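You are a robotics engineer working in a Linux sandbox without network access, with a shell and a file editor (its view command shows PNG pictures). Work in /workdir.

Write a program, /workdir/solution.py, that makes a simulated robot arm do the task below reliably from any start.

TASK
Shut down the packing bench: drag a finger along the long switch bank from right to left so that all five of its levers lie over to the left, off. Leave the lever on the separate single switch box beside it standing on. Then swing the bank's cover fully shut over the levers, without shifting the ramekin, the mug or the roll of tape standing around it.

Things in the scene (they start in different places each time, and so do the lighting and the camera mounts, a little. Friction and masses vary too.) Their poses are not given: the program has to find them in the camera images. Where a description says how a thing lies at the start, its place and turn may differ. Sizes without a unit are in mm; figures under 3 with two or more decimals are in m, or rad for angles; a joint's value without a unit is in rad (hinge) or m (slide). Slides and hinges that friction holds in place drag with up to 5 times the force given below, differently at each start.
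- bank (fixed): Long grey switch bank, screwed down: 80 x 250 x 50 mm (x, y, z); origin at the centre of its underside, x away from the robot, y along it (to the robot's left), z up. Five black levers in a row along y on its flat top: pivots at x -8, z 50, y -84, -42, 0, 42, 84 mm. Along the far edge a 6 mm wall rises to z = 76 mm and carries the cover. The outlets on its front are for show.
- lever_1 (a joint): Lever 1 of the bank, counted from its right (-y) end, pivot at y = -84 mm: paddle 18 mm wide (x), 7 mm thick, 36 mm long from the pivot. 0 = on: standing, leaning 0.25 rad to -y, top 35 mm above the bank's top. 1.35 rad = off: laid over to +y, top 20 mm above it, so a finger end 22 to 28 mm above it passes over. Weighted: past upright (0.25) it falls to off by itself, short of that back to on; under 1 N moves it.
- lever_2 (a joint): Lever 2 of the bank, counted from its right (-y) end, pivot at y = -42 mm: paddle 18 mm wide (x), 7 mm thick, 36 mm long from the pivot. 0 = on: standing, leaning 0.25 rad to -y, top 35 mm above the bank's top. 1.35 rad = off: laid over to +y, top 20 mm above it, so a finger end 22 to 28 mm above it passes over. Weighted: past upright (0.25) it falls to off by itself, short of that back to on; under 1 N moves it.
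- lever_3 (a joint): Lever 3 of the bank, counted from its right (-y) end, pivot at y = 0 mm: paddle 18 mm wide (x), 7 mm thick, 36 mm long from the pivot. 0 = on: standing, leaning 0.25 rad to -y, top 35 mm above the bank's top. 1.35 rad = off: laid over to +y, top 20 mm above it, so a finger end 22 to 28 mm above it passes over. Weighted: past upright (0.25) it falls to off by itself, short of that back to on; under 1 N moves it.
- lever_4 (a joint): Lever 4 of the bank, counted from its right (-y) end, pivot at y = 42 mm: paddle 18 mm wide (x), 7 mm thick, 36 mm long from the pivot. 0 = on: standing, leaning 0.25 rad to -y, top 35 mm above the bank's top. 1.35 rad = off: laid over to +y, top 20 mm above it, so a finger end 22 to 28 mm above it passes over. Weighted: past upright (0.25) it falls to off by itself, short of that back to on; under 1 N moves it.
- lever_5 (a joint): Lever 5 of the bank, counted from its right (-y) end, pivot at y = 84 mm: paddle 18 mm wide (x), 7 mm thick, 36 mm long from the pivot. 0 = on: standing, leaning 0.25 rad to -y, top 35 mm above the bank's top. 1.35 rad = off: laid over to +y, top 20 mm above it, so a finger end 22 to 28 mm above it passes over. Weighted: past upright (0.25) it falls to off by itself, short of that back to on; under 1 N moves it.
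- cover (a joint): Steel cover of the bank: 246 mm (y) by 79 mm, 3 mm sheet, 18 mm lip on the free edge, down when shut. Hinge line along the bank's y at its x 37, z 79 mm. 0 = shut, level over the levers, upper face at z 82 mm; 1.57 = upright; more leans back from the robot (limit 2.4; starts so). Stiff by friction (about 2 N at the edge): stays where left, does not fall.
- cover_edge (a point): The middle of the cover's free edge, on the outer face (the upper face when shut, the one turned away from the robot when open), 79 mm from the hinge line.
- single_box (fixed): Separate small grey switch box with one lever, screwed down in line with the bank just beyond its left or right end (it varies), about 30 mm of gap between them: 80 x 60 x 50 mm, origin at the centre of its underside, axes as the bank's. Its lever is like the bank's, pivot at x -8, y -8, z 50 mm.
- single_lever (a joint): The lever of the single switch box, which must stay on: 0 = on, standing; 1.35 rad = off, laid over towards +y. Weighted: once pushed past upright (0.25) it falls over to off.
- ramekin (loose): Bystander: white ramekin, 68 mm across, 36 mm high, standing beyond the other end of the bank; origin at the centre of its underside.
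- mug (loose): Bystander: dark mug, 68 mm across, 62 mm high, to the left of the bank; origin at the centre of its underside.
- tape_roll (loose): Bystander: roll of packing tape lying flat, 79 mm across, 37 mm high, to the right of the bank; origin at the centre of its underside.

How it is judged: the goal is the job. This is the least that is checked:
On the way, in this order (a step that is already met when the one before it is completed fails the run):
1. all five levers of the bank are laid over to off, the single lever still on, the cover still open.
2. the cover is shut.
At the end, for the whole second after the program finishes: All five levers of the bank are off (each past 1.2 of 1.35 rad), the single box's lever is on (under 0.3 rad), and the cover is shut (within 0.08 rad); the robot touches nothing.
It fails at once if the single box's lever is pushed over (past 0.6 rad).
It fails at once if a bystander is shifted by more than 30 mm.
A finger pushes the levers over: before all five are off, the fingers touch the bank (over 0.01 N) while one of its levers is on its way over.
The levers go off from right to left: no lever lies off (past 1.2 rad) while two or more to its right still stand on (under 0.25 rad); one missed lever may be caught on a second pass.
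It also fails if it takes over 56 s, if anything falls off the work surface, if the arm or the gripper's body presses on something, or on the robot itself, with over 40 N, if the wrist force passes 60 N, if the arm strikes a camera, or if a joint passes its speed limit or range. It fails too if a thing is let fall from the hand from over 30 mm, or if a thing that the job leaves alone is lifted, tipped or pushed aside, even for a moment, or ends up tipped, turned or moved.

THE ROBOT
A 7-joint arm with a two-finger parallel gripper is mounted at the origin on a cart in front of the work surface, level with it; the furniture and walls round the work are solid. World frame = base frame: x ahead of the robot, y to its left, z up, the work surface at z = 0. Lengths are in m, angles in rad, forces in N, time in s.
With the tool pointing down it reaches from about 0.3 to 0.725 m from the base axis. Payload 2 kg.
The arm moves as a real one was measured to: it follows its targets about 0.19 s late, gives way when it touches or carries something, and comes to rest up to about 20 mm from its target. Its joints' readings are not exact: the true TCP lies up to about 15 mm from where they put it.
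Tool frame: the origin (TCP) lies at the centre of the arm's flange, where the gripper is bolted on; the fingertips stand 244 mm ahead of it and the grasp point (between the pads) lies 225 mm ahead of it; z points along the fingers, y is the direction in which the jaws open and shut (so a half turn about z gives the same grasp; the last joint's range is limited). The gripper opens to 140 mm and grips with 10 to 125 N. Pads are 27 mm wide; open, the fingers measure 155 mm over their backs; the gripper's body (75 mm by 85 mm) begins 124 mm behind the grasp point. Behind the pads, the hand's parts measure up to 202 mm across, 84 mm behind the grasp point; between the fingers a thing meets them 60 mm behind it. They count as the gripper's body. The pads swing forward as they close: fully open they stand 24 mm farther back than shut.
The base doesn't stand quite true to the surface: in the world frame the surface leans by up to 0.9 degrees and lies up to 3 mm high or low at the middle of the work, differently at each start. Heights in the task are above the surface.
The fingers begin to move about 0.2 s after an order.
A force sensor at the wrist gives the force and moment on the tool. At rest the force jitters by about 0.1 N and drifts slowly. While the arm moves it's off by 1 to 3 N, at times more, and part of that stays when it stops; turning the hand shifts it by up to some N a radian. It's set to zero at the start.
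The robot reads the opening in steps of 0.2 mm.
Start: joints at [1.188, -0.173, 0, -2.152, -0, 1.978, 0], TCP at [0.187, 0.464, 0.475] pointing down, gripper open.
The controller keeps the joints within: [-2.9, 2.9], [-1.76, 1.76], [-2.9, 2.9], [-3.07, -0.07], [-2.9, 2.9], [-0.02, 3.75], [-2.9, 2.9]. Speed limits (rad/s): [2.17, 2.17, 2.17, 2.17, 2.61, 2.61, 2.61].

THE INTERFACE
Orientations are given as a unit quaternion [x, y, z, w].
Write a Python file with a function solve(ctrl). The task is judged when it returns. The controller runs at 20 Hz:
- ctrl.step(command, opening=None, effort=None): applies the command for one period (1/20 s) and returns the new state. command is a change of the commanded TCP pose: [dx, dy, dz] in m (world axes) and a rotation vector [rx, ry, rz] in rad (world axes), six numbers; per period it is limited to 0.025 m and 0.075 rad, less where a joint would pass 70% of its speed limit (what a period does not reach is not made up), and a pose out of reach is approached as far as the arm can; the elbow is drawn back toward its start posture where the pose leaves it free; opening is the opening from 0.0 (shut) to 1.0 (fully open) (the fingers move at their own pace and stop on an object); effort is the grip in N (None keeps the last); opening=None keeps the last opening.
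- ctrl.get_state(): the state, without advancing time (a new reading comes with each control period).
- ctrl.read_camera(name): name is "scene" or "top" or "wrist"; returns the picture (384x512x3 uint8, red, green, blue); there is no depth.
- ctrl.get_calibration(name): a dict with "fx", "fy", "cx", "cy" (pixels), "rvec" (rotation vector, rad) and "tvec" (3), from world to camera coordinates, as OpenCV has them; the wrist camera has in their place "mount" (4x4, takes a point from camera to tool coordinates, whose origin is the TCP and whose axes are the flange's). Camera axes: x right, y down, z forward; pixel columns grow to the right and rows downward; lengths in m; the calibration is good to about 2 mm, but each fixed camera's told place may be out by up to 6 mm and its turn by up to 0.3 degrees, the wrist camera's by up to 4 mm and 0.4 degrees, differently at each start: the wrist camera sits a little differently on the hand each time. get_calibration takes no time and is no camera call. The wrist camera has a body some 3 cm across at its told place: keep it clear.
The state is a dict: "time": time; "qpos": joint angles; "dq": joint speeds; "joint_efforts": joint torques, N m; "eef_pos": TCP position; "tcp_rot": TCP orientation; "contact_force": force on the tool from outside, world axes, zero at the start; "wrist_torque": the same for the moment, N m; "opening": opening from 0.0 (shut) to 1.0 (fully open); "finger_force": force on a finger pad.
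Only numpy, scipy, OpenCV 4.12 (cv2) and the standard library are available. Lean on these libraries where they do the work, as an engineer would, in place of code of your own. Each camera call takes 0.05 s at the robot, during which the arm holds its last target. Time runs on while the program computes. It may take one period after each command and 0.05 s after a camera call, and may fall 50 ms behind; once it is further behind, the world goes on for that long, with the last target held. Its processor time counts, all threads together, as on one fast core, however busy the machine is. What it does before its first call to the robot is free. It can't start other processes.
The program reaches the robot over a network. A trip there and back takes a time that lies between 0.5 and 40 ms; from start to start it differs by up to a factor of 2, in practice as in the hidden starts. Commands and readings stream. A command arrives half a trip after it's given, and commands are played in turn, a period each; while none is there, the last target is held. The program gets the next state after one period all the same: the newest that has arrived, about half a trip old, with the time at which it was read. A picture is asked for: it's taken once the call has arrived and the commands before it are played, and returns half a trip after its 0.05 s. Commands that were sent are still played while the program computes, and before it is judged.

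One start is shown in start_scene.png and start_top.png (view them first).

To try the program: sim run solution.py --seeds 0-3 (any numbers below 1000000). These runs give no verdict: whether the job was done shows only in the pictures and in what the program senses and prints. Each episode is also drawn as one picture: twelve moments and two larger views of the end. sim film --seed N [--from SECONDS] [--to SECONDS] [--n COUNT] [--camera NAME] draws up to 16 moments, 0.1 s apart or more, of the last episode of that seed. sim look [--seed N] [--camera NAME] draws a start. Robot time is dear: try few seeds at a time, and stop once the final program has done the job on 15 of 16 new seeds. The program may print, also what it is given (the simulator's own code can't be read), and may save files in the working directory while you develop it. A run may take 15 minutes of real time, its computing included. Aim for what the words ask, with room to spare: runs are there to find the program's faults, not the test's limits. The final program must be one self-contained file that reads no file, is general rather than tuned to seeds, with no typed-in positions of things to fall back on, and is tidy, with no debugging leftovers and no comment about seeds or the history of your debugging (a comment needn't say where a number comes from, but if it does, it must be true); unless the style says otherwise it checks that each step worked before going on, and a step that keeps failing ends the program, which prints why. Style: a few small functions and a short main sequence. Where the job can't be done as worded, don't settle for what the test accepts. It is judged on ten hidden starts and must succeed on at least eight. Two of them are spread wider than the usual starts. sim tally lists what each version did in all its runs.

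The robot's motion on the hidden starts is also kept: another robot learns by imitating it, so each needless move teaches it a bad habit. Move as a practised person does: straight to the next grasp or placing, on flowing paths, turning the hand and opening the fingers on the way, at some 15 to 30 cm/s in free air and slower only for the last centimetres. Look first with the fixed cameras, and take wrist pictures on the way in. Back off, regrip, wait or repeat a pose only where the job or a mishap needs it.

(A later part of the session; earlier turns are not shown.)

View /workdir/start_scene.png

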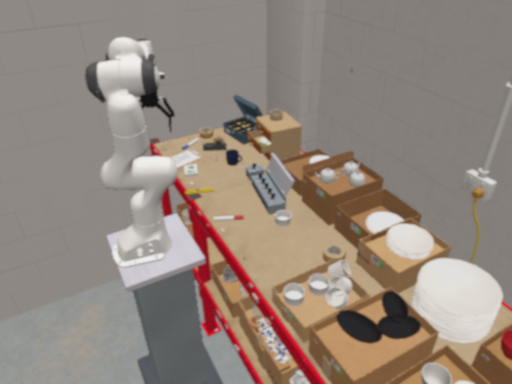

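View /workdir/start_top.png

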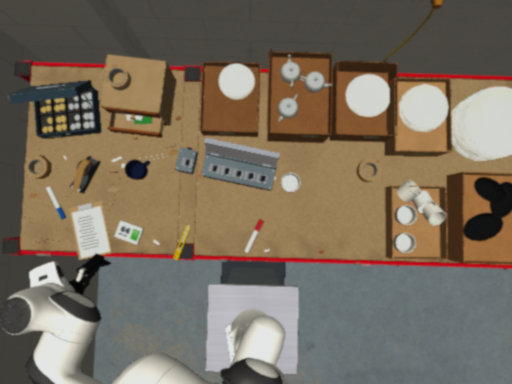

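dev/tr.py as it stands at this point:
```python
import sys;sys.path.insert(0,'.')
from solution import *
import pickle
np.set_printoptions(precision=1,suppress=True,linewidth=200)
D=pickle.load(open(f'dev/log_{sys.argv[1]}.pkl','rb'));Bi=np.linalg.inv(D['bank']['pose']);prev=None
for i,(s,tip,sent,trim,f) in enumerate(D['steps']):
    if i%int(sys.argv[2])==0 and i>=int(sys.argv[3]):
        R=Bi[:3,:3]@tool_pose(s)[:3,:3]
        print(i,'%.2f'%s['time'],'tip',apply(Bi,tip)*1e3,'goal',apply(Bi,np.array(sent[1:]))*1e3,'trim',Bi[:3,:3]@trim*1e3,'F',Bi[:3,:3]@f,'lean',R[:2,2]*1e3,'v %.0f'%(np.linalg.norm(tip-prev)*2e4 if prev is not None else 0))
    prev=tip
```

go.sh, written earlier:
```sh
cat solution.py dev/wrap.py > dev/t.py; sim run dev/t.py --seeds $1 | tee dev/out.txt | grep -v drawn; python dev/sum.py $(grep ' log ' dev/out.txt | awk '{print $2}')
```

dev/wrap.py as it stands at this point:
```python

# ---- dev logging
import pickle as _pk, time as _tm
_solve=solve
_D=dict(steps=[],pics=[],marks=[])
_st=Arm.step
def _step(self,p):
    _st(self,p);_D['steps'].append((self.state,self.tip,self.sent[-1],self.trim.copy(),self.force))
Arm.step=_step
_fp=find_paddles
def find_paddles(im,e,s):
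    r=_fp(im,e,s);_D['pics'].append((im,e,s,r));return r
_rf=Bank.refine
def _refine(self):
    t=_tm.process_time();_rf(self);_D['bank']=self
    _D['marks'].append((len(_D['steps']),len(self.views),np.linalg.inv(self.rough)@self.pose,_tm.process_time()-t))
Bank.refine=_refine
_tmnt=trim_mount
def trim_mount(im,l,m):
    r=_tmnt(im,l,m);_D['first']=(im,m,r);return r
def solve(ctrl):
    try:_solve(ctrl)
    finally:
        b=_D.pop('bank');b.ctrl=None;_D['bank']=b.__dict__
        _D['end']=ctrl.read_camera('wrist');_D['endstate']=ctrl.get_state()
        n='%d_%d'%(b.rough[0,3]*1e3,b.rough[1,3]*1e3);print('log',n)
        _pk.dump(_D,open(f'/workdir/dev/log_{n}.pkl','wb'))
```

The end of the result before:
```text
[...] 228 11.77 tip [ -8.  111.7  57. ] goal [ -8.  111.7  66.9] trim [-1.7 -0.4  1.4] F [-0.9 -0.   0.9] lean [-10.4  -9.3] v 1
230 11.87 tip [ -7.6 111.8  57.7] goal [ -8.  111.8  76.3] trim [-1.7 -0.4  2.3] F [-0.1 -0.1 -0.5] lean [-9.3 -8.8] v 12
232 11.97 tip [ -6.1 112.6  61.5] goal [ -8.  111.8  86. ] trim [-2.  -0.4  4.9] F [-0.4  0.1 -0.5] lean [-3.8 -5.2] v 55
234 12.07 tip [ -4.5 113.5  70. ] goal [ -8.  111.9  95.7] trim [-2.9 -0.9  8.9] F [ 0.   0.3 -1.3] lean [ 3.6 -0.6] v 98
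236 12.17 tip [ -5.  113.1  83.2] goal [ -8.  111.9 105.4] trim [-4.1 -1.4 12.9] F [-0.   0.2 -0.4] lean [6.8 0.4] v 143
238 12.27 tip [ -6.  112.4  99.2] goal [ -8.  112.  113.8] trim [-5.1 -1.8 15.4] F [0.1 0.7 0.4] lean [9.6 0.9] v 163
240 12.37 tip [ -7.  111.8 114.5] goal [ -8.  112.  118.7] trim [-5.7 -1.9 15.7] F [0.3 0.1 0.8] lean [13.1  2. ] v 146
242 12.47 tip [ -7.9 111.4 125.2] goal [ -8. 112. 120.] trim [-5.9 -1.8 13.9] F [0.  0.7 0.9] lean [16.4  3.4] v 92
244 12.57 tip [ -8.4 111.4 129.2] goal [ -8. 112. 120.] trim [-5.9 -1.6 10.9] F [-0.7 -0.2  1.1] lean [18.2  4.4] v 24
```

```bash
cd /workdir; sed -i 's/^def find_paddles(im,e,s):/def find_paddles(im,e,search):\n    s=search/' dev/wrap.py; sh dev/go.sh 5-7; python dev/tr.py 518_56 3 0
```

```text
seed 5: ran (12.42 s)
  peaks (forces smoothed over 0.04 s; joint_speed as a share of its limit): {'wrist_N': 18.22, 'joint_speed': 0.26}
  printed:
    done: levers off, cover shut
    log 518_56
seed 6: ran (12.42 s)
  peaks (forces smoothed over 0.04 s; joint_speed as a share of its limit): {'wrist_N': 15.77, 'joint_speed': 0.27}
  printed:
    done: levers off, cover shut
    log 479_56
seed 7: ran (13.27 s)
  peaks (forces smoothed over 0.04 s; joint_speed as a share of its limit): {'wrist_N': 20.59, 'joint_speed': 0.31}
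  printed:
    done: levers off, cover shut
    log 536_153
3 run
518_56 yaw -22 views 3 dz 1.9 mnt [1.6 0.8 0.8] | sweep z [74.7 77.6] x [-10.8  -4.8] ymin -136 F 1.3 | ang 1.94 clear 6.0 y 68 backX 646 touch -1.7 depth 26.5 Fmax 19 end 83.8 gapmax 0.11
479_56 yaw 4 views 4 dz 4.8 mnt [-1.7  0.7  4.8] | sweep z [72.2 78.9] x [-12.9  -5.5] ymin -139 F 1.3 | ang 2.12 clear 8.9 y 93 backX 600 touch -4.9 depth 19.3 Fmax 22 end 82.4 gapmax 0.11
536_153 yaw -22 views 3 dz 7.4 mnt [-1.6 -1.1  3. ] | sweep z [74.4 78. ] x [-9.  -4.1] ymin -137 F 1.9 | ang 2.09 clear 1.6 y -11 backX 643 touch -0.5 depth 20.2 Fmax 19 end 81.0 gapmax 0.11
0 0.16 tip [-472.6  257.7  222.2] goal [-471.7  257.6  222.2] trim [0. 0. 0.] F [-0.1  0.1 -0. ] lean [ 0.1 -6. ] v 0
3 0.31 tip [-472.3  257.7  222.2] goal [-455.5  255.7  221.1] trim [-0.  0.  0.] F [-0.8 -0.2  0.2] lean [-0. -6.] v 6
6 0.46 tip [-463.8  257.   221.5] goal [-418.6  251.   218.7] trim [ 0.2 -0.1 -0. ] F [-2.1  0.5  0.3] lean [-2.  -7.5] v 97
9 0.61 tip [-433.8  253.4  218.9] goal [-378.1  245.2  216. ] trim [ 2.3 -0.6  0.1] F [-1.3  0.2  0.3] lean [ -7.7 -12.5] v 252
12 0.76 tip [-388.2  246.2  216.5] goal [-337.8  238.4  213.1] trim [ 4.8 -0.9  0.3] F [ 0.2  0.7 -0.3] lean [-15.5 -14.6] v 324
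15 0.91 tip [-342.8  237.5  215.1] goal [-297.8  230.5  210.1] trim [ 3.9 -0.3  0.1] F [ 1.   0.3 -0.2] lean [-19.5 -10.7] v 291
18 1.06 tip [-306.2  229.4  211.9] goal [-258.   221.2  206.9] trim [ 1.9  1.3 -0.7] F [-0.7  0.3  0.2] lean [-20.7  -6.1] v 236
21 1.21 tip [-272.5  220.9  205.9] goal [-218.7  210.4  203.6] trim [ 2.6  2.8 -0.8] F [-0.5  0.6  0.4] lean [-20.5  -2.8] v 242
24 1.36 tip [-233.4  210.3  201.2] goal [-180.   197.5  200. ] trim [5.7 4.2 0.5] F [ 0.6  0.4 -1. ] lean [-19.7  -1.3] v 288
27 1.51 tip [-189.2  198.   199.8] goal [-142.3  182.3  196.2] trim [7.8 5.6 1.9] F [1.2 0.  0.5] lean [-15.1  -0.4] v 310
30 1.66 tip [-147.6  183.6  198. ] goal [-106.   163.9  192. ] trim [7.1 7.  2. ] F [1.4 1.1 0.1] lean [-8.4 -2.5] v 282
33 1.81 tip [-112.2  166.8  193.3] goal [-72.1 141.6 187.5] trim [5.4 8.1 1.6] F [1.2 0.3 0. ] lean [-2.6 -7.7] v 257
36 1.96 tip [-80.  146.4 187.5] goal [-42.3 114.4 182.5] trim [4.7 8.9 1.7] F [1.  0.3 0.5] lean [  0.9 -13.5] v 258
39 2.11 tip [-49.3 121.2 182.5] goal [-19.1  81.7 177.2] trim [5.  9.1 2.3] F [ 2.   1.  -0.1] lean [  1.  -16.3] v 272
42 2.31 tip [-14.4  79.2 177.6] goal [ -5.3  44.4 171.7] trim [4.7 9.  2.7] F [ 2.6 -1.8  0. ] lean [ -0.4 -20.5] v 543
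45 2.46 tip [  0.8  53.4 174.5] goal [ -0.6   8.6 165.3] trim [2.6 7.1 1.6] F [ 1.8 -0.1  1.4] lean [ -2.7 -21.6] v 179
48 2.61 tip [  5.7  25.1 163.9] goal [  0.1 -22.3 157.9] trim [-1.4  4.3  1.4] F [2.5 0.7 0.1] lean [-10.5 -21. ] v 226
51 2.81 tip [  2.5 -18.4 154. ] goal [ -0.3 -51.  150.5] trim [-4.   0.6  3.9] F [ 2. -0. -0.] lean [-19.7 -20.9] v 191
54 2.96 tip [ -0.6 -44.8 152.9] goal [ -2.7 -76.3 143.7] trim [-4.7 -0.4  5.2] F [2.4 0.2 0.5] lean [-19.5 -17. ] v 176
57 3.11 tip [ -3.1 -69.3 148.7] goal [  -5.7 -100.3  137.1] trim [-4.2 -0.6  4.1] F [ 1.5 -0.4  0.8] lean [-18.4 -11.7] v 163
60 3.32 tip [  -7.  -101.2  136. ] goal [  -8.5 -122.2  130.1] trim [-3.7 -1.4  3. ] F [ 1.6 -1.4  0.5] lean [-20.   -9.9] v 152
63 3.47 tip [  -9.6 -117.9  129.4] goal [  -9.4 -132.2  120.8] trim [-3.1 -2.5  3.5] F [ 1.2 -0.6 -0.5] lean [-21.1  -9.6] v 114
66 3.67 tip [ -10.6 -133.2  121.3] goal [  -8.9 -133.4  109.8] trim [-2.4 -2.7  4.2] F [-0.   0.2 -0.5] lean [-18.1  -5.4] v 147
69 3.82 tip [ -11.5 -135.9  115.5] goal [  -8.5 -134.    99.5] trim [-1.4 -1.8  2.5] F [ 0.  -0.1 -0.2] lean [-13.5  -3.7] v 40
72 3.97 tip [ -11.7 -135.2  106.7] goal [  -8.2 -134.5   90.3] trim [ 0.1 -0.6  0.1] F [-0.5  0.6  0.7] lean [-6.3 -5.9] v 69
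75 4.12 tip [ -10.5 -135.3   94.7] goal [  -8.  -132.6   82.7] trim [ 1.6  0.  -2.1] F [-0.4  0.6 -0. ] lean [ -3.6 -12. ] v 84
78 4.27 tip [  -9.1 -134.6   83.4] goal [  -8.  -125.8   78.5] trim [ 2.5  0.5 -2.7] F [ 0.   0.4 -0.4] lean [ -5.1 -15.3] v 69
81 4.42 tip [  -9.1 -129.7   76.6] goal [  -8.  -117.1   76.7] trim [ 3.   1.3 -1.9] F [ 0.4  0.5 -0.1] lean [ -6.7 -16.5] v 56
84 4.57 tip [ -10.9 -120.4   74.7] goal [  -8.  -107.3   76.2] trim [ 3.8  2.3 -0.5] F [-0.1  0.4 -0.2] lean [ -7.1 -13.8] v 69
87 4.72 tip [ -11.5 -109.7   75.8] goal [ -8.  -93.7  76. ] trim [5.6 2.7 0.4] F [-0.4  0.5 -0.2] lean [-4.9 -9.3] v 74
90 4.87 tip [ -9.1 -97.7  77.5] goal [ -8.  -77.2  76. ] trim [7.  2.7 0.2] F [-0.8  0.  -0.1] lean [-0.3 -6. ] v 87
93 5.02 tip [ -7.5 -83.1  77.1] goal [ -8.  -60.6  76. ] trim [ 7.2  3.2 -0.5] F [-0.1  0.9 -0.3] lean [ 1.7 -6. ] v 104
96 5.17 tip [ -7.4 -66.5  75.5] goal [ -8.  -43.9  76. ] trim [ 6.9  4.3 -0.8] F [0.2 0.4 0.2] lean [ 2.  -7.5] v 113
99 5.32 tip [ -6.7 -49.7  74.7] goal [ -8.  -27.2  76. ] trim [ 6.5  5.4 -0.4] F [ 0.2  0.7 -0.3] lean [ 4.5 -8.1] v 112
102 5.47 tip [ -5.3 -32.5  75.3] goal [ -8.  -10.6  76. ] trim [5.6 6.3 0.2] F [ 0.   0.4 -0.9] lean [ 9.4 -6.4] v 117
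105 5.62 tip [ -4.8 -14.7  75.8] goal [-8.   6.1 76. ] trim [4.  6.9 0.5] F [ 0.1 -0.2 -0.3] lean [14.2 -4.4] v 119
108 5.77 tip [-5.6  2.8 75.8] goal [-8.  22.8 76. ] trim [2.5 6.9 0.6] F [-0.4  0.5  0.1] lean [17.8 -2.6] v 116
111 5.92 tip [-6.4 19.7 75.4] goal [-8.  39.4 76. ] trim [1.4 6.5 0.8] F [-0.6  0.3  0.2] lean [20.9 -0.5] v 112
114 6.07 tip [-6.9 35.8 75.5] goal [-8.  56.1 76. ] trim [0.7 6.2 1.1] F [ 0.5 -0.2 -0. ] lean [22.3  1.1] v 106
117 6.22 tip [-7.3 52.  76. ] goal [-8.  72.8 76. ] trim [0.1 6.2 1.3] F [-0.4  0.1 -0.1] lean [22.3  2.3] v 110
120 6.37 tip [-7.8 69.  76.3] goal [-8.  88.  78.3] trim [-0.2  6.2  1.2] F [-0.2  0.7 -0.5] lean [21.8  3.6] v 114
123 6.52 tip [-8.4 85.  77.3] goal [-8.  94.6 93.8] trim [-0.2  6.1  1. ] F [ 0.   0.9 -1. ] lean [20.   4.2] v 100
126 6.67 tip [-8.1 95.  85.3] goal [ -6.8  95.  118.8] trim [0.1 6.  1.4] F [-0.1  1.2 -0.5] lean [15.8  2.3] v 94
129 6.82 tip [ -3.7  99.4 103.8] goal [ -0.4  95.  143.3] trim [-0.5  4.8  4.5] F [-0.3  0.7 -1.3] lean [12.2 -0.5] v 151
132 6.97 tip [  0.6 101.4 132.2] goal [ 13.   95.  163.4] trim [-2.6  2.   9. ] F [-0.4  1.2 -1.3] lean [11.7 -1.2] v 209
135 7.12 tip [  8.3  99.3 162.7] goal [ 34.7  95.  173.7] trim [-3.4 -1.1 10.4] F [-1.4 -0.1  0.7] lean [16.4  1.2] v 203
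138 7.32 tip [ 28.   92.1 184.3] goal [ 57.   90.7 176. ] trim [-1.4 -1.6  6.2] F [-1.2  0.3  1.5] lean [26.   5.2] v 119
141 7.47 tip [ 47.5  87.7 182.4] goal [ 72.4  76.5 175.1] trim [1.9 0.5 0.9] F [-0.2  0.8  0.8] lean [28.8  3.3] v 155
144 7.62 tip [ 68.9  79.2 171.7] goal [ 83.8  66.3 166.9] trim [ 3.8  2.5 -0.8] F [ 0.7 -1.3 -1.2] lean [25.8 -4. ] v 169
147 7.77 tip [ 84.3  67.8 162. ] goal [ 88.9  65.  153.9] trim [3.3 2.5 2.4] F [ 1.2 -0.7 -0.9] lean [ 20.6 -11.4] v 124
150 7.92 tip [ 89.7  61.7 155.9] goal [ 89.2  65.  142.9] trim [1.9 3.1 5.3] F [ 1.2 -1.3 -0.7] lean [ 15.1 -15.8] v 45
153 8.07 tip [ 88.2  61.4 150.2] goal [ 88.1  65.  133. ] trim [1.6 4.9 4.6] F [ 0.4 -0.9 -0.1] lean [  7.3 -20. ] v 45
156 8.22 tip [ 88.1  63.3 140.8] goal [ 81.   65.  129.8] trim [2.2 6.6 1.7] F [ 0.4 -1.2 -1. ] lean [  2.5 -22.2] v 75
159 8.37 tip [ 86.4  66.  129.9] goal [ 69.6  65.  132.4] trim [ 1.9  7.  -0.5] F [ 1.4 -0.6 -1.3] lean [ -0.8 -23. ] v 73
162 8.52 tip [ 80.4  68.  124.1] goal [ 57.7  65.  134.4] trim [-0.5  6.2  0.9] F [ 5.2 -3.7  0.1] lean [ -4.4 -22.9] v 45
165 8.67 tip [ 79.9  68.3 124.9] goal [ 45.7  65.  134.5] trim [-6.8  4.5  5.3] F [ 9.1  0.3 -7.3] lean [ 10.9 -13.3] v 14
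168 8.82 tip [ 68.5  68.7 128.9] goal [ 33.9  65.  132.1] trim [-17.7   2.7   9.7] F [ 9.4 -1.1 -6.6] lean [17.3 -6.7] v 117
171 8.97 tip [ 47.3  68.6 131.5] goal [ 22.9  65.  127.3] trim [-26.4   0.7  11.9] F [ 13.6  -1.  -12.7] lean [20.2 -3.4] v 119
174 9.12 tip [ 39.1  68.8 130.9] goal [ 13.2  65.  120.3] trim [-32.5  -1.2  12. ] F [15.3  0.5 -7.8] lean [44.1  8.9] v 50
177 9.27 tip [ 30.3  69.  128.7] goal [  5.2  65.  111.3] trim [-40.1  -3.2  10. ] F [17.   0.  -4.4] lean [57.1 19.2] v 70
180 9.42 tip [ 19.   69.1 123.3] goal [ -0.6  65.  101.3] trim [-47.5  -5.4   5.9] F [17.7  0.4 -2.4] lean [68.2 27.1] v 90
183 9.57 tip [  9.1  69.3 114.9] goal [-3.7 65.  92.6] trim [-53.2  -7.6   0.5] F [18.2  0.3  1.1] lean [79.4 35.5] v 83
186 9.72 tip [  2.4  69.4 106.4] goal [-5.  65.  85.3] trim [-57.2  -9.9  -5.6] F [17.2  1.8  4.9] lean [88.4 43. ] v 69
189 9.87 tip [-5.  68.9 98. ] goal [-5.5 65.  79.6] trim [-59.2 -12.2 -11.7] F [13.9  1.9  8. ] lean [89.2 44.9] v 78
192 10.02 tip [-13.   67.2  88.8] goal [-5.5 65.  78. ] trim [-57.9 -14.  -17.1] F [10.9  2.5  8.9] lean [83.3 41.9] v 81
195 10.17 tip [-18.1  65.5  83.8] goal [-5.5 65.  78. ] trim [-52.6 -14.7 -20.7] F [ 7.1  1.5 10.7] lean [77.4 38.3] v 9
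198 10.32 tip [-18.1  65.4  83.8] goal [-18.2  65.4  84.3] trim [0. 0. 0.] F [ 7.3  2.  12.1] lean [77.4 38.2] v 1
201 10.47 tip [-20.1  63.7  84.6] goal [-18.2  65.4  94.3] trim [-0.1 -0.  -0.1] F [-0.4 -0.6 -1.4] lean [59.4 25.3] v 55
204 10.62 tip [-20.3  62.8  89.4] goal [-18.2  65.4 116.9] trim [ 1.4  1.4 -0.4] F [ 0.2 -0.6 -1.9] lean [28.9  3.3] v 56
207 10.77 tip [-15.6  65.7 104.1] goal [-18.2  65.4 139.5] trim [1.7 2.3 1.3] F [ 0.5 -0.2 -1.5] lean [20.  -3.6] v 125
210 10.92 tip [-11.6  68.1 125.7] goal [-18.2  65.4 149.4] trim [-0.4  1.6  5.7] F [ 0.4 -0.5 -0.5] lean [16.7 -6.6] v 156
213 11.07 tip [-12.4  67.5 146.9] goal [-18.2  65.4 150. ] trim [-3.9  0.2  9.4] F [ 0.9 -0.   0.3] lean [18.5 -5.6] v 126
```

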